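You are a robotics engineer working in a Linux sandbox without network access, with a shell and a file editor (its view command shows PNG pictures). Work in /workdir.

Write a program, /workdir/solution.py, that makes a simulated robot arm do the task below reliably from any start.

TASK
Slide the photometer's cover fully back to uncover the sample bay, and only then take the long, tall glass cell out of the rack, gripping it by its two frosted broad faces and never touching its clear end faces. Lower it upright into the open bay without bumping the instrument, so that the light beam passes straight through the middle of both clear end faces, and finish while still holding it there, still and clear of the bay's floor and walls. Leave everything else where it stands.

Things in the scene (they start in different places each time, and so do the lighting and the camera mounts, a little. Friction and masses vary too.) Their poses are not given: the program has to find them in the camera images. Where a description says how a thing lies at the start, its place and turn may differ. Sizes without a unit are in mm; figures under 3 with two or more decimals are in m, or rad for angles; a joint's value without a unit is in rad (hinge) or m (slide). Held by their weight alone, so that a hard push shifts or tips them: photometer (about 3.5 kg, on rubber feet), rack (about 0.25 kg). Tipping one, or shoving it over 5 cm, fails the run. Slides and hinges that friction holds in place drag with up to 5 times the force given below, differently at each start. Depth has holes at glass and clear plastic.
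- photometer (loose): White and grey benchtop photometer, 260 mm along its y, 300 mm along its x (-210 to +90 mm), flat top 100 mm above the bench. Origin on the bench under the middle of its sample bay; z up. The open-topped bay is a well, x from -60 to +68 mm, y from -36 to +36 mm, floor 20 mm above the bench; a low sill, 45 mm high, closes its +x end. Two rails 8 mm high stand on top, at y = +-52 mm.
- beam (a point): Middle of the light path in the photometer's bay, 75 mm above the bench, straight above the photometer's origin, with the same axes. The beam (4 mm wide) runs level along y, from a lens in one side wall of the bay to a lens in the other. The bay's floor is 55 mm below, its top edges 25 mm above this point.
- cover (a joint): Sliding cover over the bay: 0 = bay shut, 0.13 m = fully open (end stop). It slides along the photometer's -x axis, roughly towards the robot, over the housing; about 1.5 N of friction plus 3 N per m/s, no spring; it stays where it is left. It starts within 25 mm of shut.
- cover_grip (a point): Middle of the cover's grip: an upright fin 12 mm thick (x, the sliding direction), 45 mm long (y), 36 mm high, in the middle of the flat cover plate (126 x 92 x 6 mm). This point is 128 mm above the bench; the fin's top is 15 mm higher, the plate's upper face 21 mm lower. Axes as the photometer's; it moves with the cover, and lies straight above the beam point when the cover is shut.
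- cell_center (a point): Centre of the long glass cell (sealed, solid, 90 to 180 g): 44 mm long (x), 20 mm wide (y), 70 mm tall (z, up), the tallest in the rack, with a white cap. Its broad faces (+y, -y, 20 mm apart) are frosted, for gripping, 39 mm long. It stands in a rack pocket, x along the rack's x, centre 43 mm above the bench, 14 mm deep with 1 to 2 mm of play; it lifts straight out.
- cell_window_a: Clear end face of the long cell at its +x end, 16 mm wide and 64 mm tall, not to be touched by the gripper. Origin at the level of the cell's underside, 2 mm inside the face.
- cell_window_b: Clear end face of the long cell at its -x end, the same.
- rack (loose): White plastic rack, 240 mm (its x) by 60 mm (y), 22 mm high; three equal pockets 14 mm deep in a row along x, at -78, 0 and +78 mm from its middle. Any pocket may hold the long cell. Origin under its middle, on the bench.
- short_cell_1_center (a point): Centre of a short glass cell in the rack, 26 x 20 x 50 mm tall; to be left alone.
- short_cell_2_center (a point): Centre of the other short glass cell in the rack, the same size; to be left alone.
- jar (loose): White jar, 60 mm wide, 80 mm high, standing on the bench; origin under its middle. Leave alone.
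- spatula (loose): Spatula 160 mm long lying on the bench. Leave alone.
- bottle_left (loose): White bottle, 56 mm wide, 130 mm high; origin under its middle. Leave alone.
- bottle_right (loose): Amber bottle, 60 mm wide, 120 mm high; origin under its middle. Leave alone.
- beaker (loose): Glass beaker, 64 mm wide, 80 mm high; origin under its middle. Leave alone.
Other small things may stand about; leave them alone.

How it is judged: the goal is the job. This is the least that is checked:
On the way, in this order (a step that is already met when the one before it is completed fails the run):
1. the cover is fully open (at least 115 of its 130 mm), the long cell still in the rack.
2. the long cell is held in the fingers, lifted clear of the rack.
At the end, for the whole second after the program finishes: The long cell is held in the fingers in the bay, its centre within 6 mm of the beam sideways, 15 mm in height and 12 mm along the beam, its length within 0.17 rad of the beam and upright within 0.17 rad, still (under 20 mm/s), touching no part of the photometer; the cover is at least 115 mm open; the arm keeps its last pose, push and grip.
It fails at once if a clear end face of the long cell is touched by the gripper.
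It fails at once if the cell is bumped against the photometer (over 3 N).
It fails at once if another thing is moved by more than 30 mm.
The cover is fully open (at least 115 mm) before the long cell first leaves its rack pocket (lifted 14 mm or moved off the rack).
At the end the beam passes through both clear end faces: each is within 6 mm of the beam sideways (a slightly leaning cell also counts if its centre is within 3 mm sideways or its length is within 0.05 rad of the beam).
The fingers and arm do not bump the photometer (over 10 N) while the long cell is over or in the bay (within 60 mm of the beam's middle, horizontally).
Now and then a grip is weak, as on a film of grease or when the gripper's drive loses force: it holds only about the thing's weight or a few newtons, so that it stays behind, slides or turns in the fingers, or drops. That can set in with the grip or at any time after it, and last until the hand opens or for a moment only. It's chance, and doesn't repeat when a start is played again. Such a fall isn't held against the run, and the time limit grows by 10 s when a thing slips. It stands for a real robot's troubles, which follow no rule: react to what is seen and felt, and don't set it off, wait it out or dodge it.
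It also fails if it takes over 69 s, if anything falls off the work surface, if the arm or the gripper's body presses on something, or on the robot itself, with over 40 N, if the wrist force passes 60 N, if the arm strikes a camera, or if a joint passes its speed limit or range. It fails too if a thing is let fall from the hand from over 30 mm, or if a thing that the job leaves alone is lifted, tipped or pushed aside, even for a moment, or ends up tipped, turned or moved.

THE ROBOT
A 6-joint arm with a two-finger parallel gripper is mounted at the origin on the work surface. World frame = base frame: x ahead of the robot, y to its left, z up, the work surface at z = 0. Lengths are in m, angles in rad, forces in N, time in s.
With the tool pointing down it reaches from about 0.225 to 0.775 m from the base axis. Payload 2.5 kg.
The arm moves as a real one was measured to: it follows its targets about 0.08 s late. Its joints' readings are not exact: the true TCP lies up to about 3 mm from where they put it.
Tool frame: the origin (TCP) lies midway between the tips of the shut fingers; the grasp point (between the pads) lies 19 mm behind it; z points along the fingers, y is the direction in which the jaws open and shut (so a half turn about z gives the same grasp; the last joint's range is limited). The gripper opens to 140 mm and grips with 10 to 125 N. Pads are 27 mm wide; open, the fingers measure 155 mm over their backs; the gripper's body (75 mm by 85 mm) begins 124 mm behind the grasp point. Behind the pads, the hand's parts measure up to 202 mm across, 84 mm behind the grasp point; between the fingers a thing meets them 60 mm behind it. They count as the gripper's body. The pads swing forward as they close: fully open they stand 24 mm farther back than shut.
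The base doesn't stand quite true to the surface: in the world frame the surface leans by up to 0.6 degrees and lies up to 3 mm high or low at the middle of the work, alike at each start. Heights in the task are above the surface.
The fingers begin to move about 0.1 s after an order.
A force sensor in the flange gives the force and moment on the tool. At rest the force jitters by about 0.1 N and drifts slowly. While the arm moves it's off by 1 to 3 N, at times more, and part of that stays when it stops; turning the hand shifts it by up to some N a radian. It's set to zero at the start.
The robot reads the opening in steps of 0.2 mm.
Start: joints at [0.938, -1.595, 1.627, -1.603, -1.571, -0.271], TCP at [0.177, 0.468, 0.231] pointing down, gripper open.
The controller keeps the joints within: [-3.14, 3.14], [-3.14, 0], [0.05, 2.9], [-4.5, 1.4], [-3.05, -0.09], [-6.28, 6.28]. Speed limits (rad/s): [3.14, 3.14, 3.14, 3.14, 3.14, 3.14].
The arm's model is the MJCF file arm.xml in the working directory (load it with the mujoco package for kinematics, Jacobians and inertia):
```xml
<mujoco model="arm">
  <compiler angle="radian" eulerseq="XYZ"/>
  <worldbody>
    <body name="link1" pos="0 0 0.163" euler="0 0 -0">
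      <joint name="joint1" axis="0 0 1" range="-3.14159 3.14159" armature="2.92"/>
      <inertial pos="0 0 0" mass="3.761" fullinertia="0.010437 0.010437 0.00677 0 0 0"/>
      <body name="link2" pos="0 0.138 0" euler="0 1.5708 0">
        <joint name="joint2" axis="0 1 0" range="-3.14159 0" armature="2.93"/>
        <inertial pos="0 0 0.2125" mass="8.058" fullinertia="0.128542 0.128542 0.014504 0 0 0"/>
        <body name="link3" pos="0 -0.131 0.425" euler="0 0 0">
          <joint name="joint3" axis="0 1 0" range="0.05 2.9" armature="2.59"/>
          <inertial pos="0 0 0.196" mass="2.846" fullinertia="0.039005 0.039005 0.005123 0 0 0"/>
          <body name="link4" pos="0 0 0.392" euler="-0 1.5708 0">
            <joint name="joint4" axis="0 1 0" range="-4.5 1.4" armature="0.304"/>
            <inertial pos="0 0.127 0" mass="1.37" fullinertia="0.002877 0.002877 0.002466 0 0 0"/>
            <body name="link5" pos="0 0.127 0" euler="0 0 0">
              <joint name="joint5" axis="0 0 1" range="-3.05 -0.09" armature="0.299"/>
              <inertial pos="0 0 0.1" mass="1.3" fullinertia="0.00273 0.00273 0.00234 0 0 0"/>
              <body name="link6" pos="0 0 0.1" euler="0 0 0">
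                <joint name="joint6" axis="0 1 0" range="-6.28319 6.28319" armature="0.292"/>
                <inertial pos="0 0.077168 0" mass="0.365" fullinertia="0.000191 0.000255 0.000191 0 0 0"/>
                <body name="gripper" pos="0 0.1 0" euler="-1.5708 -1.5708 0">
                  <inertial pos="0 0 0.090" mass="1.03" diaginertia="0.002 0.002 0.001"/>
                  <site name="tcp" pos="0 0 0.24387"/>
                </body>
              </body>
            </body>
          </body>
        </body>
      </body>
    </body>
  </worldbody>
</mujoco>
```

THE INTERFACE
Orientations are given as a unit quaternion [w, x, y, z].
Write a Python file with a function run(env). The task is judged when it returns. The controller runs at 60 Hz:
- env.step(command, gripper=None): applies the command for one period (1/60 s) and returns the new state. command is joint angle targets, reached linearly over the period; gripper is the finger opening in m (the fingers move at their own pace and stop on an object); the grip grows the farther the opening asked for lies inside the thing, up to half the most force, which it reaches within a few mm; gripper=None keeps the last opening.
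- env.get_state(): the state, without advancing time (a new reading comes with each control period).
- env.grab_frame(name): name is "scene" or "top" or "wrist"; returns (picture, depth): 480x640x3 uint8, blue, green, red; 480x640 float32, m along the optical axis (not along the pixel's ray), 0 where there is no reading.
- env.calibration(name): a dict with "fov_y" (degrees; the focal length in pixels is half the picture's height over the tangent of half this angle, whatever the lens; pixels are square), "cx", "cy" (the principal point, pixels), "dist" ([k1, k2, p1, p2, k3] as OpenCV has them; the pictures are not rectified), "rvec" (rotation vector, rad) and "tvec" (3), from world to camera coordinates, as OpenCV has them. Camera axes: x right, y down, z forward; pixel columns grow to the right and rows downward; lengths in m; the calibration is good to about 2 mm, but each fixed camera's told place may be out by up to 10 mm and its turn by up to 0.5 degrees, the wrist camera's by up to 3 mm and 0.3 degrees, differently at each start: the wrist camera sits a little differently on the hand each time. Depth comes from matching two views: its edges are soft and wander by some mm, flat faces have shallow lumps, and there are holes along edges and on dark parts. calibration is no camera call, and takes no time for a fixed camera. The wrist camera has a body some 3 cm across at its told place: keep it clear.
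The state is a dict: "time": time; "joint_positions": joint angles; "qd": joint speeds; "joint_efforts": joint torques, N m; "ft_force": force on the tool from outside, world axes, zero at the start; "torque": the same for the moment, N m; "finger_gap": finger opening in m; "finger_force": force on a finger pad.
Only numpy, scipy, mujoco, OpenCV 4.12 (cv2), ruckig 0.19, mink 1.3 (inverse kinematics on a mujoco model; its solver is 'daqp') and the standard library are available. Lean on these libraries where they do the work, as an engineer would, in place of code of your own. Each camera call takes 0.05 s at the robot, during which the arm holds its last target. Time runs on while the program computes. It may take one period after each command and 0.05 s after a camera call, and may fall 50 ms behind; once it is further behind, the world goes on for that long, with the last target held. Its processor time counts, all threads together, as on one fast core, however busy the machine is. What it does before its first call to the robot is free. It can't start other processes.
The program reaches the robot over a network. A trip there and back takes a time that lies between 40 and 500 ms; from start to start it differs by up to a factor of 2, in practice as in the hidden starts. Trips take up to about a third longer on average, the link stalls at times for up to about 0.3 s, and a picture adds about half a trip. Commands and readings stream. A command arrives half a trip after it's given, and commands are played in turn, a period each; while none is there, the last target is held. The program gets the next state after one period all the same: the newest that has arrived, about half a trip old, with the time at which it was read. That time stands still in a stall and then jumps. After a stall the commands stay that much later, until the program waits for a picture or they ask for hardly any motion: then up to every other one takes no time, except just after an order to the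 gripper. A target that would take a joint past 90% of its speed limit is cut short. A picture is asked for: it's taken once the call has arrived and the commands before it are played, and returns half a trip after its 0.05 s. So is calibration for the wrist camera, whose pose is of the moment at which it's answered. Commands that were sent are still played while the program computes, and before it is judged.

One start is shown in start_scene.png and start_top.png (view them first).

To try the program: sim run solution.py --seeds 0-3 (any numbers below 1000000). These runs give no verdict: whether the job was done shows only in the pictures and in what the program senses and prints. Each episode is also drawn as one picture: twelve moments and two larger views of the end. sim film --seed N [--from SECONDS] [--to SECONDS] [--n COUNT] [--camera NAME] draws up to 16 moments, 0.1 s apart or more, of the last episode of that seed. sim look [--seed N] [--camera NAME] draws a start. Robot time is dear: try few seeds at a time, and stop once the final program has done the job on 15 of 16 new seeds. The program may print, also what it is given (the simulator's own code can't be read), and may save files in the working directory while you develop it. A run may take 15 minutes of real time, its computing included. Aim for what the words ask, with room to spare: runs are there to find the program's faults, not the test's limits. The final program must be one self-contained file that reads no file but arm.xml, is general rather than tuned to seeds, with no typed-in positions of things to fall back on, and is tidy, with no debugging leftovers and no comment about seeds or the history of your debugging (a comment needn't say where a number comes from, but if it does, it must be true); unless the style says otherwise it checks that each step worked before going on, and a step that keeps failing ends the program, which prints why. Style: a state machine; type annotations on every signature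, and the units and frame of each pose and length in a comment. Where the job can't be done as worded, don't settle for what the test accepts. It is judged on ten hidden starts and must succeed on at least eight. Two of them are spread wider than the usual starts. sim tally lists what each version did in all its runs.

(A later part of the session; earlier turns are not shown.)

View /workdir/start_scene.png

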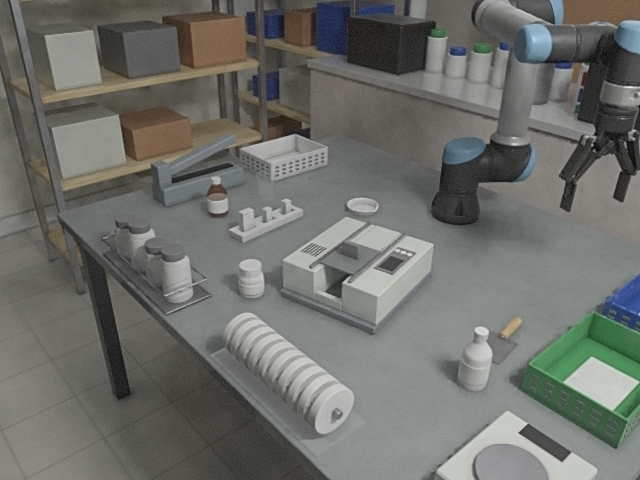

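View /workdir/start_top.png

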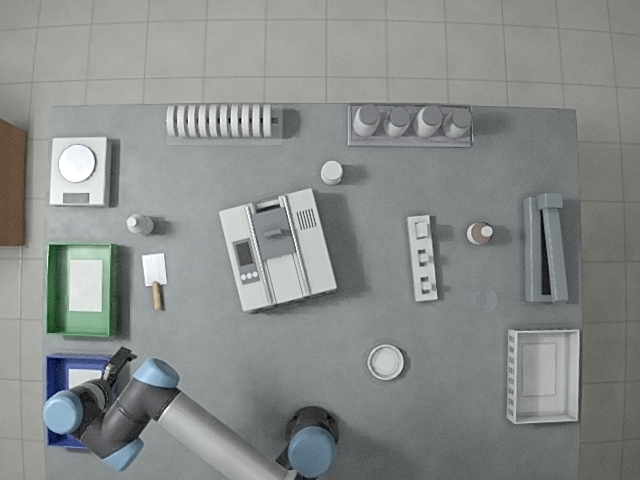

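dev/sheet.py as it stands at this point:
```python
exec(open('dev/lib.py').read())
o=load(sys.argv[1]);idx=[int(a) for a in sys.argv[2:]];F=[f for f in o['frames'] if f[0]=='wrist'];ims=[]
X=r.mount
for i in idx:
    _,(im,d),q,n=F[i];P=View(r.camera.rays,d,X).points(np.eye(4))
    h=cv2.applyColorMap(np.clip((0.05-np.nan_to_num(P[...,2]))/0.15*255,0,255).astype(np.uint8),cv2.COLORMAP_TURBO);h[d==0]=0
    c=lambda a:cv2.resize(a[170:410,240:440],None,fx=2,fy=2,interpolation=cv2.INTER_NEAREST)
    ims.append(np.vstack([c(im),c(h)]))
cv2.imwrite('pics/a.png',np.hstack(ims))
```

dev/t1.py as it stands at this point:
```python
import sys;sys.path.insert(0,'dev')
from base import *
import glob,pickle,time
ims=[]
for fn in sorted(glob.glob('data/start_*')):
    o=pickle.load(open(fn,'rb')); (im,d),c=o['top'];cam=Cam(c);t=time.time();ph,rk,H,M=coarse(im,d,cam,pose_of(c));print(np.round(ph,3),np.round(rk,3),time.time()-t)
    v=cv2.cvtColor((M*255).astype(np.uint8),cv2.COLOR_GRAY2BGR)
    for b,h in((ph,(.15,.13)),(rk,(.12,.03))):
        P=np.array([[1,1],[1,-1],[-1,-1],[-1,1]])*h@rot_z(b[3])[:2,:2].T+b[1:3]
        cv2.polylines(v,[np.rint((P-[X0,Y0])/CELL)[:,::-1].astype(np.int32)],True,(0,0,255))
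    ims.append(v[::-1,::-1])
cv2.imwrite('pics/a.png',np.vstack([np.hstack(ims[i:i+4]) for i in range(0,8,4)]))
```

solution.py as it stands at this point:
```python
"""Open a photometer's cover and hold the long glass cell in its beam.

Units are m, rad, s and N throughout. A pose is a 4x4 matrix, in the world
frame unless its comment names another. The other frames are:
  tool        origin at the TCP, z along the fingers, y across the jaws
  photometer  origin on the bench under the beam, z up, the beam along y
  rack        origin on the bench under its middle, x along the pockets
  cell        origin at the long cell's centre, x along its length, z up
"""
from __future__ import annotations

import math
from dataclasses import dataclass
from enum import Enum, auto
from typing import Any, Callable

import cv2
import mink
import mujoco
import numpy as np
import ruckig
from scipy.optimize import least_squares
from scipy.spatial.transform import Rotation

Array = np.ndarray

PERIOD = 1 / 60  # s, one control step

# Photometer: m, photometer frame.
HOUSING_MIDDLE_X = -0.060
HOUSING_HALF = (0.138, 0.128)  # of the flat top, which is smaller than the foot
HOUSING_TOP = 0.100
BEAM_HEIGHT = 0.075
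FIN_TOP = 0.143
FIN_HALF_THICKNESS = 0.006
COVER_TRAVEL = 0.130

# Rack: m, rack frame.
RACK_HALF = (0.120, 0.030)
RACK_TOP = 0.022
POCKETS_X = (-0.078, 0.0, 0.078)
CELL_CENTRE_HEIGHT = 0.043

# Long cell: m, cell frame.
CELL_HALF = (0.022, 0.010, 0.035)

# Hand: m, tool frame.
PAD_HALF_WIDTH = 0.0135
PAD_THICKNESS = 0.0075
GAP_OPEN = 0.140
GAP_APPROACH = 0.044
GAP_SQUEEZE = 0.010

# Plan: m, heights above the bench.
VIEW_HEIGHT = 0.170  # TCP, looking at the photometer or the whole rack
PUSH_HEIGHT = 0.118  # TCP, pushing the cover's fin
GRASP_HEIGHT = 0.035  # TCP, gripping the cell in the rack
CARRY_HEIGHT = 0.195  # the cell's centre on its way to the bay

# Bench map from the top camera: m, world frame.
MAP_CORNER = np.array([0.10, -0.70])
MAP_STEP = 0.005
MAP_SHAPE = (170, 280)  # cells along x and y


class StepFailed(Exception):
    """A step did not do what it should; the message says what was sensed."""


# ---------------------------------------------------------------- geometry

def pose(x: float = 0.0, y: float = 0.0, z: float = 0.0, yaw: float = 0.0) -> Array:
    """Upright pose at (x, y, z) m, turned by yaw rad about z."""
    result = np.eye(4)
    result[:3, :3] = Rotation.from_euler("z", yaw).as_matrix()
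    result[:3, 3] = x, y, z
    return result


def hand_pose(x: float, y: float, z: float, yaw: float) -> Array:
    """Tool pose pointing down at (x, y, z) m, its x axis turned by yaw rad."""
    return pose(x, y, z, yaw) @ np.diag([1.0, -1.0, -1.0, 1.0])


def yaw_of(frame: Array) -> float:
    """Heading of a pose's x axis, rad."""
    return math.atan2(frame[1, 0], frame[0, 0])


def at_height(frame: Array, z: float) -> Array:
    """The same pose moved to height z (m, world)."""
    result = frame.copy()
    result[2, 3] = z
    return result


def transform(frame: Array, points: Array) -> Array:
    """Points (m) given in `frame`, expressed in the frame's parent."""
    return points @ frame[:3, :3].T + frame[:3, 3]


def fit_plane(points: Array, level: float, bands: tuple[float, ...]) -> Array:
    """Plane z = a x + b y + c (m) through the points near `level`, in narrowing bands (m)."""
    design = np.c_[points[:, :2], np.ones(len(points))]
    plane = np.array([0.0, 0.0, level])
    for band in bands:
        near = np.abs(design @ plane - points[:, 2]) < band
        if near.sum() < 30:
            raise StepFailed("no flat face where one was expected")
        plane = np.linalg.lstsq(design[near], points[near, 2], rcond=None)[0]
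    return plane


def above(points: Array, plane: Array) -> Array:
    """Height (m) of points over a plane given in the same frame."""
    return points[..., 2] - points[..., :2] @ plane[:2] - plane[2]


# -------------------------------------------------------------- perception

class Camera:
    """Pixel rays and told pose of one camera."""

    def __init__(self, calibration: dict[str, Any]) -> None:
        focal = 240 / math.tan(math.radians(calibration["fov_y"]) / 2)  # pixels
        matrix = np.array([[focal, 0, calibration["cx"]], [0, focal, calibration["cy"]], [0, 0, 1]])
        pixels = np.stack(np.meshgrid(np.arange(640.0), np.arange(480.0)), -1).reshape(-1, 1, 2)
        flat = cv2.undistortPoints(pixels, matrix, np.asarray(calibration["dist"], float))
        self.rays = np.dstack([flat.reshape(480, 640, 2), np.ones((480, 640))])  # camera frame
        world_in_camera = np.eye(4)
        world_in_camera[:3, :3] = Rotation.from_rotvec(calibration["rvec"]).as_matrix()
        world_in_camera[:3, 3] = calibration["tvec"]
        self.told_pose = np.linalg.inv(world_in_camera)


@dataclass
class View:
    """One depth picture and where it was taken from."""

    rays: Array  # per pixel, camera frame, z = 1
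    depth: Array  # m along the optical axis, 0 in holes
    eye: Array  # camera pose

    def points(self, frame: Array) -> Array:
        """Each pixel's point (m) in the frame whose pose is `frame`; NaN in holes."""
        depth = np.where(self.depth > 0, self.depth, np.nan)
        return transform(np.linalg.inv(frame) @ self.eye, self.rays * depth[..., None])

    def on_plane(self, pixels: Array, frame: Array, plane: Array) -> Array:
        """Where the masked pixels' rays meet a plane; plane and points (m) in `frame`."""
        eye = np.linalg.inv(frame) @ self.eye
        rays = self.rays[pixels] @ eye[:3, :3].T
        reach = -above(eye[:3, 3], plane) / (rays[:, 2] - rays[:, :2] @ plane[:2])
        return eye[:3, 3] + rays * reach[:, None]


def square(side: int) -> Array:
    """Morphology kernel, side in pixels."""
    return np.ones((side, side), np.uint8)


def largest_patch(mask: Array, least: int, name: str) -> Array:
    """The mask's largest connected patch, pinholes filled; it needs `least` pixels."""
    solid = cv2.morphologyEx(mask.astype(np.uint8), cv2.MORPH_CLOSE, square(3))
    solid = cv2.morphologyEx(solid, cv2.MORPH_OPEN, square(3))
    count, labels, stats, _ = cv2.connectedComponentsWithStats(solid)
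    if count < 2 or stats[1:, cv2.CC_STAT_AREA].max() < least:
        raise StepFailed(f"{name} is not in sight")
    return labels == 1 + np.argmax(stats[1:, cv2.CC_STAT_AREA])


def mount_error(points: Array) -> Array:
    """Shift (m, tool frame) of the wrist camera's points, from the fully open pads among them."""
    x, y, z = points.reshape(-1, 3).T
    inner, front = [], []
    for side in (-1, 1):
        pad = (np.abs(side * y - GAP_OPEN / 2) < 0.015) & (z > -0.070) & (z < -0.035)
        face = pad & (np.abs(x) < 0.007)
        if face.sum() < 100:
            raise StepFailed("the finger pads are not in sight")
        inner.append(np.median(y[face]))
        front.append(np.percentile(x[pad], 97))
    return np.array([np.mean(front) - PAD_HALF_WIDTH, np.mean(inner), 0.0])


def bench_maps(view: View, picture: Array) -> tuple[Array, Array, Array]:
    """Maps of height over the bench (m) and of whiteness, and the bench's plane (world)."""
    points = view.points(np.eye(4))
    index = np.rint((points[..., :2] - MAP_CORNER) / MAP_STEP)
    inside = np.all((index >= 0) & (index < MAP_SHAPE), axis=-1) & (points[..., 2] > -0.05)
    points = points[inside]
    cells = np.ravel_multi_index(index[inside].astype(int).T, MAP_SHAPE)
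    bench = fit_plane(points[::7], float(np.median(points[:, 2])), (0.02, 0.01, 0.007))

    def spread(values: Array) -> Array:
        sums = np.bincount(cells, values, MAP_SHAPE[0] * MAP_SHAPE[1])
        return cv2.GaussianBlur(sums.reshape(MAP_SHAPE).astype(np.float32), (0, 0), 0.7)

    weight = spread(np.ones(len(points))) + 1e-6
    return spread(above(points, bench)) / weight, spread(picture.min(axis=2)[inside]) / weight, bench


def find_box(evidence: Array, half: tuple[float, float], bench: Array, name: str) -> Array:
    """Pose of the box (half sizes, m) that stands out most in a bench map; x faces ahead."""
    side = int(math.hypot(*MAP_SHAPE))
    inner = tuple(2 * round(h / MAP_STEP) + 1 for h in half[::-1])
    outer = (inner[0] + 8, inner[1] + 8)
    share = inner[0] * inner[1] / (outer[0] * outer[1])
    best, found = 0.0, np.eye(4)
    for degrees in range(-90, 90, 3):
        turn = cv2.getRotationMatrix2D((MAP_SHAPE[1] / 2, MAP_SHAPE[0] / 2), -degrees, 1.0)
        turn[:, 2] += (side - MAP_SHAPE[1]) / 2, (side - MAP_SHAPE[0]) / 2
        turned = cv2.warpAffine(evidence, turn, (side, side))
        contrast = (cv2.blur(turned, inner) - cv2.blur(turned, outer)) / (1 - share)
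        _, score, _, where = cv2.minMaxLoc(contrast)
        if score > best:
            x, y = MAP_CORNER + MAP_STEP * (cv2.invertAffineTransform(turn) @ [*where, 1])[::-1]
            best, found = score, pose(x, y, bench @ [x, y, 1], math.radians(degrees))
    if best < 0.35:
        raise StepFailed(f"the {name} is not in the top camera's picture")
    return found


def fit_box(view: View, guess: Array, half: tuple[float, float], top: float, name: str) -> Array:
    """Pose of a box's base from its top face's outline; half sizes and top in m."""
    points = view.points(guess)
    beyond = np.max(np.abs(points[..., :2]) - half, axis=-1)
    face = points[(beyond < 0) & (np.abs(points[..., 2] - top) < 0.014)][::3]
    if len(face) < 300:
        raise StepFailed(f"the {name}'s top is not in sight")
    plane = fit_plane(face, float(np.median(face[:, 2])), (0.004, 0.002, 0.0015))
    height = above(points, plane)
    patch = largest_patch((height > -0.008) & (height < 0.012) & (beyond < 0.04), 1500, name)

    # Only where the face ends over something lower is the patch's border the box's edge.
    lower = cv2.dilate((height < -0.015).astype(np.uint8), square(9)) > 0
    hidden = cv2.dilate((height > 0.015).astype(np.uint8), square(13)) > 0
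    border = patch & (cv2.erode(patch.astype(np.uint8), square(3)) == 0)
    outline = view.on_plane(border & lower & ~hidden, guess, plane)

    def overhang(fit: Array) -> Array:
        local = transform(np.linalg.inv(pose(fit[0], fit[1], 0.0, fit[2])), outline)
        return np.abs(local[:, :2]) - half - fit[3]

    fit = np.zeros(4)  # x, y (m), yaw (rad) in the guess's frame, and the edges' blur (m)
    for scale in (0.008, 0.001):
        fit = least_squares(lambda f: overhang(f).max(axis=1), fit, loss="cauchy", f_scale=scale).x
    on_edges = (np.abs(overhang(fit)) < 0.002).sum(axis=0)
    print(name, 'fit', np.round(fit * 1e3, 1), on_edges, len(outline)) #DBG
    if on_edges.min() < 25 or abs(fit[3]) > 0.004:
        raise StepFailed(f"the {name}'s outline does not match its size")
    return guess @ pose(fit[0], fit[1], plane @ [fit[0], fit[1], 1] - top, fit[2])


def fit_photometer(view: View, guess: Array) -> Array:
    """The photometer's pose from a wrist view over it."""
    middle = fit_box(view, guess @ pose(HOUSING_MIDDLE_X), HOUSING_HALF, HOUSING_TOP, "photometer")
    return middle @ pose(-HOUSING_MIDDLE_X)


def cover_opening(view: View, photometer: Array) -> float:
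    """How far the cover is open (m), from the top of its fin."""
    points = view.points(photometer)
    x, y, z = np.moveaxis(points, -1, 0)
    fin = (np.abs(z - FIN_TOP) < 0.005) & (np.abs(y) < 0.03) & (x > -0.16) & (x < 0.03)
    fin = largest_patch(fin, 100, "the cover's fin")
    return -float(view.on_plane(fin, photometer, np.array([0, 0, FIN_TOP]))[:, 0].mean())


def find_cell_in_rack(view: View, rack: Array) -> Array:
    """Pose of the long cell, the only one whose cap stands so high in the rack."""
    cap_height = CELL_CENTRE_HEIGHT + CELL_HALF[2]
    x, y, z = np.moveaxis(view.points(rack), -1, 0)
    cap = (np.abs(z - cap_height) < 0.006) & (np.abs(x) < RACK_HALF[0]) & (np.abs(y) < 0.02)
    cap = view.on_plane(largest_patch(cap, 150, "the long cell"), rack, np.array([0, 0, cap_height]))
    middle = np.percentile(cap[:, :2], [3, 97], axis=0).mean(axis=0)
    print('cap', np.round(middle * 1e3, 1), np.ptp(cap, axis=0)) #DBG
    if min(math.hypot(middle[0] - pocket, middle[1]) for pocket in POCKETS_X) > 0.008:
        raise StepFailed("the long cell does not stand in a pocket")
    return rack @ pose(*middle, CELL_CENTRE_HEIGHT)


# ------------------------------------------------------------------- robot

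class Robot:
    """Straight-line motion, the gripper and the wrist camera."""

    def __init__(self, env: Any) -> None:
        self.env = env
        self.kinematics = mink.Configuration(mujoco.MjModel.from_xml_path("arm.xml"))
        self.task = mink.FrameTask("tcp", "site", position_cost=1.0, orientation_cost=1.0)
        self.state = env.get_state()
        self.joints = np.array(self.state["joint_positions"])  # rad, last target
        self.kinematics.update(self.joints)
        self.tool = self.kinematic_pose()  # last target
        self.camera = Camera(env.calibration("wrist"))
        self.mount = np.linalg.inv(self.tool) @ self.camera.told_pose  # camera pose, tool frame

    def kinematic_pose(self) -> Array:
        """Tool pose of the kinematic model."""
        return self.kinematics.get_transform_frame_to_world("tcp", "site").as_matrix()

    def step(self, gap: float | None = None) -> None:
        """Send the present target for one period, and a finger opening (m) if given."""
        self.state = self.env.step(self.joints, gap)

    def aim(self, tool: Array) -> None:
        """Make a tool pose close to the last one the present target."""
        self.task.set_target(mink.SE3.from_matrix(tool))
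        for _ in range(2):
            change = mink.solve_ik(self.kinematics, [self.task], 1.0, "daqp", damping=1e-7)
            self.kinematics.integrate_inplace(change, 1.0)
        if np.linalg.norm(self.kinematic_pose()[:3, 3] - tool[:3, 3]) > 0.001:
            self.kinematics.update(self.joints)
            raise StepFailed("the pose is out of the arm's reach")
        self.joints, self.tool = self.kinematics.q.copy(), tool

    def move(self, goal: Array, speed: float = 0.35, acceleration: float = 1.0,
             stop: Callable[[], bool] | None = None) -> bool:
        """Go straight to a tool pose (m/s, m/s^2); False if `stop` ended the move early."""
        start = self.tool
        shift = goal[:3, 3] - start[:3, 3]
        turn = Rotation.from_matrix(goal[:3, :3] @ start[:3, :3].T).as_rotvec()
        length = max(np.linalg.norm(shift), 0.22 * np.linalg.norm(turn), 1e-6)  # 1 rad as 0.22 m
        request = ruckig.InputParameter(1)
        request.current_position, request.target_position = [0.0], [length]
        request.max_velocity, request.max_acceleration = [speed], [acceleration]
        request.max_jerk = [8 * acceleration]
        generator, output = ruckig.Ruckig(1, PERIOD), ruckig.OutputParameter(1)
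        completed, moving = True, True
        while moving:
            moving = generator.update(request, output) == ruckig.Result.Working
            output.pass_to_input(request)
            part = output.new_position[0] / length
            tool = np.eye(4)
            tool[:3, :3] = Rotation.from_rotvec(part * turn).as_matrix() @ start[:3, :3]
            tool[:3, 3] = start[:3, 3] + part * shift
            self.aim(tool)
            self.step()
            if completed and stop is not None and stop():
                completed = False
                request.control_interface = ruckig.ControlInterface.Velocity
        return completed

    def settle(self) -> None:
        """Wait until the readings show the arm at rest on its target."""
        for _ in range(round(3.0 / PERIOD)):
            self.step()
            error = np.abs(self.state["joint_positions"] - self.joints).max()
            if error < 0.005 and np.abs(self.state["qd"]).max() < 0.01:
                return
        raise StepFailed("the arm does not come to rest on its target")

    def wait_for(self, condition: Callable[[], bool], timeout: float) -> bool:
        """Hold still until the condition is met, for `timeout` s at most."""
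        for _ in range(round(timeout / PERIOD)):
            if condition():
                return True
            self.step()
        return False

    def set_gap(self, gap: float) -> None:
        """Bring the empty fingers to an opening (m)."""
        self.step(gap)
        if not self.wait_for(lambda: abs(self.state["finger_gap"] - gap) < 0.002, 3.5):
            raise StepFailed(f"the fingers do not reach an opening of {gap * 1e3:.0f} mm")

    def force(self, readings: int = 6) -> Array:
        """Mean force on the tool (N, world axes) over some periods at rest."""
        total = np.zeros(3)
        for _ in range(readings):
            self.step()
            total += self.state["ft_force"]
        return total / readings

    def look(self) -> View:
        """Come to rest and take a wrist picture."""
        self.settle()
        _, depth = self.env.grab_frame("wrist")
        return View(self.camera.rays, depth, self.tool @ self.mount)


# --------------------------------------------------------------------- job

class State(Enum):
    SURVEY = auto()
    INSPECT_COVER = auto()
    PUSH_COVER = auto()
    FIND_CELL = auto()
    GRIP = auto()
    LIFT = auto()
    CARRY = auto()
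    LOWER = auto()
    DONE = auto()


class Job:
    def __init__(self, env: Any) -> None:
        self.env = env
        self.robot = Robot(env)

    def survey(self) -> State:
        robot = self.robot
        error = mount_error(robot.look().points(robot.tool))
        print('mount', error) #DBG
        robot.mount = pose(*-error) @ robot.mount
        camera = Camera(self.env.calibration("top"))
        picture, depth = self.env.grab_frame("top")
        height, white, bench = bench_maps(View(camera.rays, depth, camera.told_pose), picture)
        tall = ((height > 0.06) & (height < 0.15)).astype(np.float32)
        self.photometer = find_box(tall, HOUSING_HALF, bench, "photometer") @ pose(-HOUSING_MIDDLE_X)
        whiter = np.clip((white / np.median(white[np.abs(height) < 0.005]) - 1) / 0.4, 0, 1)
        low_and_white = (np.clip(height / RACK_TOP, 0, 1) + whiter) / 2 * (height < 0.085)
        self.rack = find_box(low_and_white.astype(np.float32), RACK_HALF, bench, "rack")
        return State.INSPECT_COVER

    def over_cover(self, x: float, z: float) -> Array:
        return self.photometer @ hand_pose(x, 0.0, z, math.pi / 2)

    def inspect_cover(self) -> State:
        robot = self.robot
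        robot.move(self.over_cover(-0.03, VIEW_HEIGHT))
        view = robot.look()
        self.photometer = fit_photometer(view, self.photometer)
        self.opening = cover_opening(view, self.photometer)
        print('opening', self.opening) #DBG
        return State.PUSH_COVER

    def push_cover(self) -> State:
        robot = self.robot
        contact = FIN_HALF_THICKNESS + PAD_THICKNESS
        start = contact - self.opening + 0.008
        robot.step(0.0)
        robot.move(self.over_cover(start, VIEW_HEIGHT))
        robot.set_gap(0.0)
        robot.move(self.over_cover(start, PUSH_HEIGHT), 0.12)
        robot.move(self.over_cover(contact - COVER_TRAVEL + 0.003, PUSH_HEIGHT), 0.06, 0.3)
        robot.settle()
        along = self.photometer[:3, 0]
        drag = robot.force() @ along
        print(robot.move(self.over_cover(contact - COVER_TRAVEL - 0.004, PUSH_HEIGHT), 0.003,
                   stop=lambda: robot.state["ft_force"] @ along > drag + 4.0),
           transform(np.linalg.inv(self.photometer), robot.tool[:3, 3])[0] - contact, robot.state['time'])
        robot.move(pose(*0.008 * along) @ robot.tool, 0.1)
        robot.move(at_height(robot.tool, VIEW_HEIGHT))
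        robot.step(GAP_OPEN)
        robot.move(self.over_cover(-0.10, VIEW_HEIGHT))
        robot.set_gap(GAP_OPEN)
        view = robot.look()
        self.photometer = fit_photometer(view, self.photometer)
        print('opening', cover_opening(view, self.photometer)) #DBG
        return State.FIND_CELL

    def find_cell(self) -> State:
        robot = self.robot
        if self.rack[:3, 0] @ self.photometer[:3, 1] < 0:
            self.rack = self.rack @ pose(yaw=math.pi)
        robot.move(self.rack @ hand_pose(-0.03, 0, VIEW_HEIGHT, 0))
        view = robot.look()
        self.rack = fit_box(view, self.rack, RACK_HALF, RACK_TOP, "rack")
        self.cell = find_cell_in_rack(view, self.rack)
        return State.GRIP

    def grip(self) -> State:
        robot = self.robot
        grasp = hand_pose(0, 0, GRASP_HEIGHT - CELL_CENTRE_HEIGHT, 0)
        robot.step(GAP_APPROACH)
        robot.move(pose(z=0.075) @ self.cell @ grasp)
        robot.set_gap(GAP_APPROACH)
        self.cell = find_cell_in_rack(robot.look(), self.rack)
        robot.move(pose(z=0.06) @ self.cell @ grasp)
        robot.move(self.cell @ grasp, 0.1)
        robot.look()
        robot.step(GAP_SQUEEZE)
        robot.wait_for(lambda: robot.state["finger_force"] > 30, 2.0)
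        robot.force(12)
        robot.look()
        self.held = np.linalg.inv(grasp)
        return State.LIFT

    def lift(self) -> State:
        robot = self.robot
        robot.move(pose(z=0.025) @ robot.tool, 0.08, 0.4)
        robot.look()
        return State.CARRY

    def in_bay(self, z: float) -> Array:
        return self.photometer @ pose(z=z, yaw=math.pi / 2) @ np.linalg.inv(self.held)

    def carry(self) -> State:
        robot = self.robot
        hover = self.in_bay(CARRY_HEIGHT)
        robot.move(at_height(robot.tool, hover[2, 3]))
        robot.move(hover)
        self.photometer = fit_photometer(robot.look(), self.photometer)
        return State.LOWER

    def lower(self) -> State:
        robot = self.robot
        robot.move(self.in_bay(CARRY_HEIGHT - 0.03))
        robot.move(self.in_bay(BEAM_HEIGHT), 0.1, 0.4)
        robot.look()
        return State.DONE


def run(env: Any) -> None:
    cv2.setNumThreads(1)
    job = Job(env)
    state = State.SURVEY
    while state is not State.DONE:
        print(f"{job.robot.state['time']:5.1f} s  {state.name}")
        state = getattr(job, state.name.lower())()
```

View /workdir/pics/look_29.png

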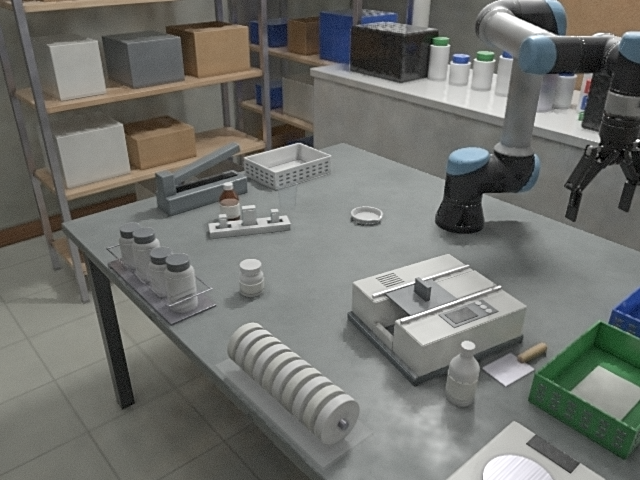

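```bash
cd /workdir; python - <<'E'
s=open('solution.py').read()
def rep(a,b):
    global s
    assert s.count(a)==1,a
    s=s.replace(a,b)
def between(a,b,new):
    global s
    i=s.index(a);j=s.index(b) if b else len(s);s=s[:i]+new+s[j:]
rep("import math\n","import math\nfrom collections import Counter\n")
between("PERIOD = 1","# ---------------------------------------------------------------- geometry",'''PERIOD = 1 / 60  # s, one control step
REACH = 0.80  # m from the base axis; nothing farther out is looked for
MAX_VISITS = 5  # times a state may be entered

# Photometer: m, photometer frame.
HOUSING_MIDDLE_X = -0.060
HOUSING_HALF = (0.138, 0.128)  # of the flat top, measured in wrist pictures
HOUSING_TOP = 0.100
BEAM_HEIGHT = 0.075
FIN_TOP = 0.143
FIN_HALF_THICKNESS = 0.006
COVER_TRAVEL = 0.130
COVER_OPEN_ENOUGH = 0.126

# Rack: m, rack frame.
RACK_HALF = (0.120, 0.030)
RACK_TOP = 0.022
POCKETS_X = (-0.078, 0.0, 0.078)
CELL_CENTRE_HEIGHT = 0.043

# Long cell: m, cell frame.
CAP_TOP = 0.035
CAP_HALF_LENGTH = 0.0195
GRASP_HEIGHTS = (-0.006, 0.015)  # TCP: the usual and the highest

# Hand: m, tool frame.
PAD_HALF_WIDTH = 0.0135
PAD_THICKNESS = 0.0075
PAD_FREE_LENGTH = 0.050  # behind this the knuckles stand out sideways
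KNUCKLE_HALF = (0.025, 0.057)  # x and y at GAP_APPROACH, with room to spare
GAP_OPEN = 0.140
GAP_APPROACH = 0.036
GAP_NEAR = 0.024
GAP_SQUEEZE = 0.010
GAP_EMPTY = 0.015  # squeezing fingers closer than this hold nothing
FIRM_GRIP = 30.0  # N on a pad

# Plan: m above the bench.
VIEW_HEIGHT = 0.170  # TCP, looking at the photometer or the rack
SEARCH_HEIGHT = 0.230  # TCP, looking for a fallen cell
PUSH_HEIGHT = 0.118  # TCP, pushing the cover's fin
CARRY_HEIGHT = 0.195  # the cell's centre between rack and bay

# Bench map from the top camera: m, world frame.
MAP_CORNER = np.array([0.10, -0.70])
MAP_STEP = 0.005
MAP_SHAPE = (170, 280)  # cells along x and y


class StepFailed(Exception):
    """A step did not do what it should; the message says what was sensed."""


class GripWeak(StepFailed):
    """The cell is in the fingers, but they do not hold it well."""


class CellLost(StepFailed):
    """The cell has left the fingers."""


''')
rep('''def transform(frame''','''def difference(first: Array, second: Array) -> tuple[float, float]:
    """Distance (m) and angle (rad) between two poses given in the same frame."""
    change = np.linalg.inv(first) @ second
    return float(np.linalg.norm(change[:3, 3])), float(Rotation.from_matrix(change[:3, :3]).magnitude())


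def facing(frame: Array, direction: Array) -> Array:
    """The pose or its half turn about z, whichever has its x axis nearer to a world direction."""
    return frame if frame[:3, 0] @ direction >= 0 else frame @ pose(yaw=math.pi)


def transform(frame''')
rep('''    points = points[inside]
    cells''','''    points = points[inside]
    cells''')
rep('''    best, found = 0.0, np.eye(4)
''','''    places = MAP_CORNER + MAP_STEP * np.moveaxis(np.indices(MAP_SHAPE), 0, -1)
    evidence = (evidence * (np.linalg.norm(places, axis=-1) < REACH + half[0] / 2)).astype(np.float32)
    best, found = 0.0, np.eye(4)
''')
rep("that stands out most in a bench map; x faces ahead.","that stands out most in a bench map of values 0 to 1.")
rep('''def fit_box(''','''def find_photometer(height: Array, bench: Array) -> Array:
    """Rough pose of the photometer in the height map; the fin tells which way it faces."""
    middle = find_box((height > 0.06) & (height < 0.15), HOUSING_HALF, bench, "photometer")
    fin_zone = np.stack(np.meshgrid(np.linspace(-0.035, 0.01, 10), np.linspace(-0.015, 0.015, 7), 0.0), -1)

    def fin_height(candidate: Array) -> float:
        index = np.rint((transform(candidate, fin_zone)[..., :2] - MAP_CORNER) / MAP_STEP).astype(int)
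        index = np.clip(index, 0, np.subtract(MAP_SHAPE, 1))
        return float(height[index[..., 0], index[..., 1]].mean(axis=0).max())

    turns = [middle @ pose(yaw=k * math.pi / 2) @ pose(-HOUSING_MIDDLE_X) for k in (-1, 0, 1)]
    return max(turns, key=fin_height)


def find_rack(height: Array, white: Array, bench: Array) -> Array:
    """Rough pose of the rack: a low box that is whiter than the bench."""
    whiter = np.clip((white / np.median(white[np.abs(height) < 0.005]) - 1) / 0.4, 0, 1)
    raised = np.clip(height / RACK_TOP, 0, 1)
    return find_box((raised + whiter) / 2 * (height < 0.085), RACK_HALF, bench, "rack")


def fit_box(''')
rep("    print(name, 'fit', np.round(fit * 1e3, 1), on_edges, len(outline)) #DBG\n","")
between("def find_cell_in_rack","# ------------------------------------------------------------------- robot",'''def fit_cell(view: View, guess: Array) -> Array:
    """The long cell's pose from its cap, given a guess that is turned right."""
    x, y, z = np.moveaxis(view.points(guess), -1, 0)
    near = (np.abs(z - CAP_TOP) < 0.005) & (np.abs(x) < 0.03) & (np.abs(y) < 0.018)
    patch = largest_patch(near, 150, "the long cell's cap")
    top = float(np.nanmedian(z[patch]))
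    low, high = np.percentile(view.on_plane(patch, guess, np.array([0, 0, top]))[:, :2], [2, 98], axis=0)
    if abs(high[0] - low[0] - 2 * CAP_HALF_LENGTH) > 0.008:
        raise StepFailed("the cap in sight is not as long as the long cell's")
    return guess @ pose(*(low + high) / 2, top - CAP_TOP)


def find_cell_in_rack(view: View, rack: Array) -> Array:
    """Pose of the long cell, the only one whose cap stands so high in the rack."""
    for pocket in POCKETS_X:
        try:
            return fit_cell(view, rack @ pose(pocket, 0.0, CELL_CENTRE_HEIGHT))
        except StepFailed:
            continue
    raise StepFailed("the long cell stands in none of the pockets")


def find_standing_cell(view: View) -> Array | None:
    """Pose of the long cell if it stands or leans anywhere in the view, cap up."""
    points = view.points(np.eye(4))
    z = cv2.medianBlur(np.nan_to_num(points[..., 2], nan=-1.0).astype(np.float32), 3)
    flat = (cv2.morphologyEx(z, cv2.MORPH_GRADIENT, square(3)) < 0.003) & (z > 0.06) & (z < 0.19)
    count, labels, stats, _ = cv2.connectedComponentsWithStats(flat.astype(np.uint8), connectivity=4)
    for label in range(1, count):
        if not 120 < stats[label, cv2.CC_STAT_AREA] < 3000:
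            continue
        face = points[(labels == label) & (view.depth > 0)]
        middle = face.mean(axis=0)
        axes = np.linalg.svd(face - middle, full_matrices=False)[2]  # length, width, normal
        length, width, _ = np.ptp((face - middle) @ axes.T, axis=0)
        if 0.031 < length < 0.043 and 0.013 < width < 0.022 and abs(axes[2, 2]) > 0.9:
            up = axes[2] * np.sign(axes[2, 2])
            cap = pose(*middle)
            cap[:3, :3] = np.column_stack([axes[0], np.cross(up, axes[0]), up])
            return cap @ pose(z=-CAP_TOP)
    return None


def grasp_pose(view: View, cell: Array) -> Array:
    """Tool pose in the cell frame: deep, unless something tall stands where the knuckles go."""
    x, y, z = np.moveaxis(view.points(cell), -1, 0)
    beside = z[(np.abs(x) < KNUCKLE_HALF[0]) & (np.abs(y) < KNUCKLE_HALF[1]) & (z < 0.1)]
    tallest = np.percentile(beside, 99)
    return hand_pose(0.0, 0.0, float(np.clip(tallest - PAD_FREE_LENGTH, *GRASP_HEIGHTS)), 0.0)


def cell_in_hand(view: View, tool: Array) -> Array:
    """The held cell's pose in the tool frame; between the pads it can slide and turn about y."""
    points = view.points(tool)
    x, y, z = np.moveaxis(points, -1, 0)
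    between = (np.abs(y) < 0.004) & (np.abs(x) < 0.033) & (z > -0.075) & (z < 0.005)
    profile = points[largest_patch(between, 200, "the held cell's cap") & between][:, [0, 2]]
    line = cv2.fitLine(1e3 * profile.astype(np.float32), cv2.DIST_WELSCH, 1.0, 0.01, 0.001).ravel()
    along, anchor = line[:2] * np.sign(line[0]), line[2:] / 1e3
    up = np.array([along[1], -along[0]])
    cap = profile[np.abs((profile - anchor) @ up) < 0.0015] - anchor
    back, front = np.percentile(cap @ along, [1, 99])
    if front - back < 0.02:
        raise StepFailed("too little of the held cell's cap is in sight")
    # The end nearer to the pads' middle is the one surely inside the searched strip.
    front_is_nearer = (anchor + along * (back + front) / 2)[0] < 0.005
    middle = front - CAP_HALF_LENGTH if front_is_nearer else back + CAP_HALF_LENGTH
    centre = anchor + along * middle - up * CAP_TOP
    return np.array([[along[0], 0.0, up[0], centre[0]],
                     [0.0, -1.0, 0.0, 0.0],
                     [along[1], 0.0, up[1], centre[1]],
                     [0.0, 0.0, 0.0, 1.0]])


''')
rep("0.22 * np.linalg.norm(turn), 1e-6)  # 1 rad as 0.22 m","0.28 * np.linalg.norm(turn), 1e-6)  # 1 rad as 0.28 m")
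rep('''    def settle(self)''','''    def move_guarded(self, goal: Array, speed: float, limit: float) -> None:
        """Go straight to a tool pose (m/s), but back again if the force changes by `limit` N."""
        self.settle()
        start, before = self.tool, self.force()
        if not self.move(goal, speed, 0.4, lambda: np.linalg.norm(self.state["ft_force"] - before) > limit):
            self.move(start, 0.1)
            raise StepFailed("the hand met something in its way")

    def rise(self, z: float, acceleration: float = 1.0) -> None:
        """Go straight up (m/s^2) until the TCP is at height z (m, world), if it is lower."""
        if self.tool[2, 3] < z - 0.005:
            self.move(at_height(self.tool, z), acceleration=acceleration)

    def settle(self)''')
rep('''    def force(self''','''    def squeeze(self) -> bool:
        """Close softly on the cell; True once the pads press firmly."""
        self.set_gap(GAP_NEAR)
        for gap in np.linspace(GAP_NEAR, GAP_SQUEEZE, 30):
            self.step(float(gap))
        return self.wait_for(lambda: self.state["finger_force"] > FIRM_GRIP, 1.0)

    def is_empty(self) -> bool:
        """Whether the squeezing fingers have closed farther than the cell would let them."""
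        return self.state["finger_gap"] < GAP_EMPTY

    def force(self''')
rep('''        return View(self.camera.rays, depth, self.tool @ self.mount)
''','''        return View(self.camera.rays, depth, self.tool @ self.mount)

    def look_from(self, tool: Array) -> View:
        """Take the empty hand up and over to a tool pose, open it wide and take a picture."""
        self.rise(tool[2, 3])
        self.step(GAP_OPEN)
        self.move(tool)
        self.set_gap(GAP_OPEN)
        return self.look()
''')
between("class State(Enum)",None,'''class State(Enum):
    SURVEY = auto()
    INSPECT_COVER = auto()
    PUSH_COVER = auto()
    FIND_CELL = auto()
    GRIP = auto()
    LIFT = auto()
    CARRY = auto()
    LOWER = auto()
    VERIFY = auto()
    PUT_BACK = auto()
    SEARCH = auto()
    DONE = auto()


# Where a failed state leads; one that is not listed is tried again.
AFTER_FAILURE = {
    State.PUSH_COVER: State.INSPECT_COVER,
    State.FIND_CELL: State.SEARCH,
    State.GRIP: State.FIND_CELL,
    State.LIFT: State.PUT_BACK,
    State.LOWER: State.CARRY,
}


class Job:
    """The state machine: each state's method does its step, checks it and names the next."""

    def __init__(self, env: Any) -> None:
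        self.env = env
        self.robot = Robot(env)
        self.photometer = np.eye(4)
        self.rack = np.eye(4)
        self.opening = 0.0  # m, of the cover
        self.cell = np.eye(4)  # where the cell was last seen
        self.pocket: Array | None = None  # the cell's pose when first gripped
        self.grasp = np.eye(4)  # planned tool pose, cell frame
        self.held = np.eye(4)  # cell pose, tool frame
        self.has_slipped = False  # since the fingers last closed

    def run(self) -> None:
        """Go through the states until the job is done or a step keeps failing."""
        steps: dict[State, Callable[[], State]] = {
            State.SURVEY: self.survey,
            State.INSPECT_COVER: self.inspect_cover,
            State.PUSH_COVER: self.push_cover,
            State.FIND_CELL: self.find_cell,
            State.GRIP: self.grip,
            State.LIFT: self.lift,
            State.CARRY: self.carry,
            State.LOWER: self.lower,
            State.VERIFY: self.verify,
            State.PUT_BACK: self.put_back,
            State.SEARCH: self.search,
        }
        visits: Counter[State] = Counter()
        state, trouble = State.SURVEY, "its result does not pass the check"
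        while state is not State.DONE:
            visits[state] += 1
            if visits[state] > MAX_VISITS:
                print(f"Giving up: {state.name} was tried {MAX_VISITS} times; {trouble}.")
                return
            print(f"{self.robot.state['time']:5.1f} s  {state.name}")
            try:
                state = steps[state]()
            except StepFailed as failure:
                trouble = str(failure)
                print(f"         failed: {trouble}")
                if isinstance(failure, CellLost):
                    state = State.SEARCH
                elif isinstance(failure, GripWeak):
                    state = State.PUT_BACK
                else:
                    state = AFTER_FAILURE.get(state, state)
        print("Done: the cell is held in the beam.")

    # Helpers

    def over_cover(self, x: float, z: float) -> Array:
        """Tool pose at (x, 0, z) m in the photometer frame, the jaws along the cover's slide."""
        return self.photometer @ hand_pose(x, 0.0, z, math.pi / 2)

    def over_beam(self, z: float) -> Array:
        """Cell pose in line with the beam, its centre z m above the bench."""
        return self.photometer @ pose(z=z, yaw=math.pi / 2)

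    def holding_at(self, cell: Array) -> Array:
        """Tool pose that brings the held cell to a pose."""
        return cell @ np.linalg.inv(self.held)

    def require_cell(self) -> None:
        """Note where the hand has the cell, and fail if the fingers are empty."""
        self.cell = self.robot.tool @ self.held
        if self.robot.is_empty():
            raise CellLost("the cell has left the fingers")

    def measure_held(self, view: View) -> bool:
        """Update the cell's pose in the hand; True if it has moved there."""
        self.require_cell()
        before, self.held = self.held, cell_in_hand(view, self.robot.tool)
        distance, angle = difference(before, self.held)
        return distance > 0.002 or angle > 0.04

    def follow_slip(self, view: View) -> None:
        """Allow for one small slip that has stopped; any more calls for a new grip."""
        if not self.measure_held(view):
            return
        distance, angle = difference(np.linalg.inv(self.grasp), self.held)
        slip = f"the cell has slipped by {distance * 1e3:.0f} mm and {angle:.2f} rad"
        if self.has_slipped or distance > 0.022 or angle > 0.25 or self.measure_held(self.robot.look()):
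            raise GripWeak(slip)
        print(f"         {slip}, and has stopped")
        self.has_slipped = True

    def carry_over(self, cell: Array) -> None:
        """Take the held cell up, and across until it hangs at carrying height over a pose."""
        robot = self.robot
        goal = self.holding_at(at_height(cell, self.photometer[2, 3] + CARRY_HEIGHT))
        robot.rise(goal[2, 3], acceleration=0.7)
        robot.move(goal, acceleration=0.7, stop=robot.is_empty)
        self.require_cell()

    # States

    def survey(self) -> State:
        """Correct the wrist camera's mount, and find photometer and rack from above."""
        robot = self.robot
        robot.mount = pose(*-mount_error(robot.look().points(robot.tool))) @ robot.mount
        camera = Camera(self.env.calibration("top"))
        picture, depth = self.env.grab_frame("top")
        height, white, bench = bench_maps(View(camera.rays, depth, camera.told_pose), picture)
        self.photometer = find_photometer(height, bench)
        self.rack = self.cell = facing(find_rack(height, white, bench), self.photometer[:3, 1])
        return State.INSPECT_COVER

    def inspect_cover(self) -> State:
        """Measure the photometer's pose and the cover's opening from close by."""
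        view = self.robot.look_from(self.over_cover(-0.03 - self.opening / 2, VIEW_HEIGHT))
        self.photometer = fit_photometer(view, self.photometer)
        self.opening = cover_opening(view, self.photometer)
        print(f"         the cover is {self.opening * 1e3:.0f} mm open")
        return State.FIND_CELL if self.opening > COVER_OPEN_ENOUGH else State.PUSH_COVER

    def push_cover(self) -> State:
        """Push the fin back with shut fingers, creeping until the end stop is felt."""
        robot = self.robot
        along = self.photometer[:3, 0]

        def touching(opening: float, z: float = PUSH_HEIGHT) -> Array:
            """Tool pose z m above the bench, against the fin of a cover `opening` m open."""
            return self.over_cover(FIN_HALF_THICKNESS + PAD_THICKNESS - opening, z)

        def resists(limit: float) -> Callable[[], bool]:
            """Test for the push growing by `limit` N from what it is now."""
            before = robot.force() @ along
            return lambda: robot.state["ft_force"] @ along > before + limit

        robot.step(0.0)
        robot.move(touching(self.opening - 0.008, VIEW_HEIGHT))
        robot.set_gap(0.0)
        robot.move_guarded(touching(self.opening - 0.008), 0.1, 10.0)
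        free = robot.move(touching(COVER_TRAVEL - 0.002), 0.06, 0.3, resists(18.0))
        if free:
            robot.settle()
            robot.move(touching(COVER_TRAVEL + 0.0025), 0.002, stop=resists(1.5))
        robot.move(pose(*0.008 * along) @ robot.tool, 0.1)
        if not free:
            raise StepFailed("the cover is stuck")
        self.opening = COVER_TRAVEL
        return State.INSPECT_COVER

    def find_cell(self) -> State:
        """Measure the rack's pose and pick out the long cell."""
        view = self.robot.look_from(self.rack @ hand_pose(-0.03, 0.0, VIEW_HEIGHT, 0.0))
        self.rack = fit_box(view, self.rack, RACK_HALF, RACK_TOP, "rack")
        self.cell = find_cell_in_rack(view, self.rack)
        self.grasp = grasp_pose(view, self.cell)
        return State.GRIP

    def grip(self) -> State:
        """Come down over the cell and close the pads on the middle of its frosted faces."""
        robot = self.robot
        robot.set_gap(GAP_APPROACH)
        robot.move(at_height(self.cell @ pose(z=0.07) @ self.grasp, robot.tool[2, 3]))
        robot.move(self.cell @ pose(z=0.07) @ self.grasp)
        self.cell = fit_cell(robot.look(), self.cell)
        robot.move(self.cell @ pose(z=0.055) @ self.grasp)
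        robot.move_guarded(self.cell @ self.grasp, 0.08, 10.0)
        self.held, self.has_slipped = cell_in_hand(robot.look(), robot.tool), False
        if abs(self.held[0, 3]) > 0.004:
            raise StepFailed("the pads are not over the middle of the frosted faces")
        if self.pocket is None:
            self.pocket = robot.tool @ self.held
        firm = robot.squeeze()
        if robot.is_empty() or not firm:
            robot.set_gap(GAP_APPROACH)
            raise StepFailed("the fingers get no firm grip")
        return State.LIFT

    def lift(self) -> State:
        """Lift the cell just clear of its pocket, and see that it has come along."""
        robot = self.robot
        robot.move(pose(z=0.02) @ robot.tool, 0.08, 0.4)
        if self.measure_held(robot.look()):
            raise GripWeak("the cell slides in the fingers")
        if robot.state["finger_force"] < FIRM_GRIP:
            raise GripWeak("the fingers have lost their force")
        return State.CARRY

    def carry(self) -> State:
        """Bring the cell over the bay, and measure both in one picture."""
        self.carry_over(self.over_beam(CARRY_HEIGHT))
        view = self.robot.look()
        self.follow_slip(view)
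        self.photometer = fit_photometer(view, self.photometer)
        return State.LOWER

    def lower(self) -> State:
        """Line the cell up with the beam and lower it straight into the bay."""
        robot = self.robot
        height = (np.linalg.inv(self.photometer) @ robot.tool @ self.held)[2, 3]
        robot.move(self.holding_at(self.over_beam(min(height, CARRY_HEIGHT - 0.03))), 0.1, 0.5)
        robot.move_guarded(self.holding_at(self.over_beam(BEAM_HEIGHT)), 0.1, 10.0)
        return State.VERIFY

    def verify(self) -> State:
        """See that the cell hangs still in the beam."""
        self.follow_slip(self.robot.look())
        distance, angle = difference(self.over_beam(BEAM_HEIGHT), self.robot.tool @ self.held)
        print(f"         the cell is {distance * 1e3:.1f} mm and {angle:.3f} rad from its goal")
        return State.DONE if distance < 0.002 and angle < 0.04 else State.LOWER

    def put_back(self) -> State:
        """Stand the cell in its pocket again and let go, to grip it anew."""
        robot = self.robot
        if np.linalg.norm((robot.tool @ self.held - self.pocket)[:2, 3]) > 0.015:
            self.carry_over(self.pocket)
            self.measure_held(robot.look())
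            robot.move(self.holding_at(pose(z=0.03) @ self.pocket), 0.25, 0.7)
            self.measure_held(robot.look())
        clearance = (robot.tool @ self.held - self.pocket)[2, 3]
        robot.move(self.holding_at(pose(z=np.clip(clearance, 0.002, 0.018)) @ self.pocket), 0.08, 0.4)
        try:
            robot.move_guarded(self.holding_at(pose(z=0.002) @ self.pocket), 0.02, 6.0)
        finally:
            self.measure_held(robot.look())
        robot.set_gap(GAP_APPROACH)
        return State.FIND_CELL

    def search(self) -> State:
        """Look for the cell where it was last seen, and in the rack."""
        for place in (self.cell, self.rack):
            x, y = place[:2, 3]
            view = self.robot.look_from(hand_pose(x, y, self.rack[2, 3] + SEARCH_HEIGHT, yaw_of(place)))
            cell = find_standing_cell(view)
            if cell is not None:
                self.cell = facing(cell, self.photometer[:3, 1])
                self.grasp = grasp_pose(view, self.cell)
                return State.GRIP
        raise StepFailed("the long cell is not standing anywhere, so its frosted faces cannot be gripped")


def run(env: Any) -> None:
    """Do the job on the robot behind `env`."""
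    cv2.setNumThreads(1)
    Job(env).run()
''')
open('solution.py','w').write(s)
E
cat > dev/t9.py <<'E'
exec(open('dev/lib.py').read())
for fn in sorted(glob.glob('data/start_*')):
    j=Job(E(pickle.load(open(fn,'rb'))));j.survey();print(j.photometer[:3,3],'%.2f'%yaw_of(j.photometer),j.rack[:3,3],'%.2f'%yaw_of(j.rack))
for key in sys.argv[1:]:
    o=load(key);F=[f for f in o['frames'] if f[0]=='wrist'];X=np.linalg.inv(fk(o['log'][0][0]))@Camera(o['cal']['wrist']).told_pose
    X=pose(*-mount_error(View(r.camera.rays,F[0][1][1],X).points(np.eye(4))))@X
    V=[View(r.camera.rays,f[1][1],fk(f[2])@X) for f in F]
    for i,v in enumerate(V):
        c=find_standing_cell(v);print(i,None if c is None else (c[:3,3]*1e3,yaw_of(c),c[:3,2],grasp_pose(v,c)[2,3]))
    for i in range(len(V)-5,len(V)):
        h=cell_in_hand(V[i],fk(F[i][2]));print(h[:3,3]*1e3,h[2,0],(fk(F[i][2])@h)[:3,3]*1e3,yaw_of(fk(F[i][2])))
for fn in sorted(glob.glob('data/p1_*')):
    o=pickle.load(open(fn,'rb'));X=np.linalg.inv(fk(o['q0']))@r.camera.told_pose
    for name,(im,d),q,s in o['views']:
        c=find_standing_cell(View(r.camera.rays,d,fk(q)@X));print(name,None if c is None else (c[:3,3]*1e3,yaw_of(c),c[:3,2]))
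E
python dev/t9.py 839359 604197
```

```text
[0.597 0.258 0.007] -0.26 [ 0.422 -0.335  0.008] 2.72
[ 0.633  0.093 -0.002] 0.05 [ 0.455 -0.268  0.002] 2.57
[ 0.671  0.161 -0.006] 0.26 [ 0.397 -0.165 -0.005] -2.98
[ 0.604  0.09  -0.002] -0.26 [ 0.492 -0.291 -0.001] -0.05
[ 0.599  0.304 -0.008] -0.26 [ 0.396 -0.15  -0.006] -0.10
[ 0.606  0.316 -0.008] -0.10 [ 0.553 -0.291 -0.007] 0.05
[ 0.489  0.207 -0.005] -0.10 [ 0.474 -0.173 -0.002] -0.10
[0.646 0.11  0.002] -0.16 [ 0.499 -0.124  0.003] 0.26
0 None
1 None
2 None
3 (array([ 413.245, -288.849,   47.298]), 3.0930526535115863, array([-0.005, -0.007,  1.   ]), np.float64(-0.006))
4 (array([ 411.625, -288.66 ,   47.182]), 3.0643275442378233, array([ 0.008, -0.01 ,  1.   ]), np.float64(0.015))
5 (array([ 412.015, -289.454,   47.02 ]), 3.0828661386716987, array([0.012, 0.013, 1.   ]), np.float64(0.015))
6 None
7 (array([ 412.7  , -289.885,   71.719]), 3.1405018845922434, array([0.01 , 0.005, 1.   ]), np.float64(0.015))
8 None
9 (array([596.088,  82.914,  77.591]), 1.3386885278684981, array([0.005, 0.011, 1.   ]), np.float64(0.015))
[-2.249  0.    -7.778] 0.008752097375690937 [ 409.612 -288.787   47.07 ] -0.029756323277933098
[-2.449  0.    -7.465] 0.010228486731648445 [ 409.413 -288.781   46.757] -0.029756323277933098
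[-2.374  0.    -7.429] 0.005087573081254959 [ 409.487 -288.783   71.721] -0.029756323277933764
[-2.362  0.    -7.391] -0.0006761876284144819 [593.918  81.511 197.122] 1.2912351776206665
[-2.169  0.    -7.381] -0.0075873322784900665 [594.738  80.356  77.561] 1.2919617595596944
0 None
1 None
2 None
3 (array([ 408.69 , -176.184,   45.626]), 0.19251550352832497, array([-0.01 ,  0.014,  1.   ]), np.float64(-0.006))
4 (array([ 407.154, -176.68 ,   45.649]), 0.1595536537550901, array([-0.004,  0.014,  1.   ]), np.float64(0.015))
5 (array([ 406.814, -176.445,   45.615]), 0.15758136180544485, array([-0.006,  0.011,  1.   ]), np.float64(0.015))
6 None
7 (array([ 406.602, -175.98 ,   70.398]), 0.16991359623724267, array([-0.008,  0.007,  1.   ]), np.float64(0.015))
8 None
9 None
[-0.729  0.    -7.888] -0.0017502971459180117 [ 408.343 -175.855   45.593] -2.9793979536887023
[-1.169  0.    -7.692] -0.0010609248420223594 [ 408.778 -175.784   45.397] -2.9793979536887023
[-1.398  0.    -7.689] -0.00015839377010706812 [ 409.004 -175.747   70.394] -2.9793979536887005
[-1.54   0.    -7.529] 0.0015376736409962177 [680.849 141.162 196.159] 1.8502790787004795
[-1.201  0.    -7.494] -0.012744692154228687 [681.37  140.069  76.386] 1.84842139854517
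start None
ph_hi None
ph_lo None
ph_closed None
ph_50 None
rk_hi (array([ 406.361, -174.037,   45.349]), -2.9779252555713085, array([ 0.005, -0.018,  1.   ]))
rk_lo (array([ 406.759, -174.887,   45.518]), -2.996004171514248, array([0.006, 0.022, 1.   ]))
start None
ph_hi (array([409.762,  65.722,  68.767]), 2.8689386133304575, array([-0.033, -0.028,  0.999]))
ph_lo None
ph_closed None
ph_50 (array([505.256,  -9.527,  68.642]), -2.0639943098103677, array([-0.01 ,  0.002,  1.   ]))
rk_hi (array([ 410.728, -291.588,   47.282]), 3.042420487955603, array([0.009, 0.016, 1.   ]))
rk_lo (array([ 411.34 , -291.025,   47.278]), 3.0823536012877817, array([ 0.013, -0.004,  1.   ]))
```

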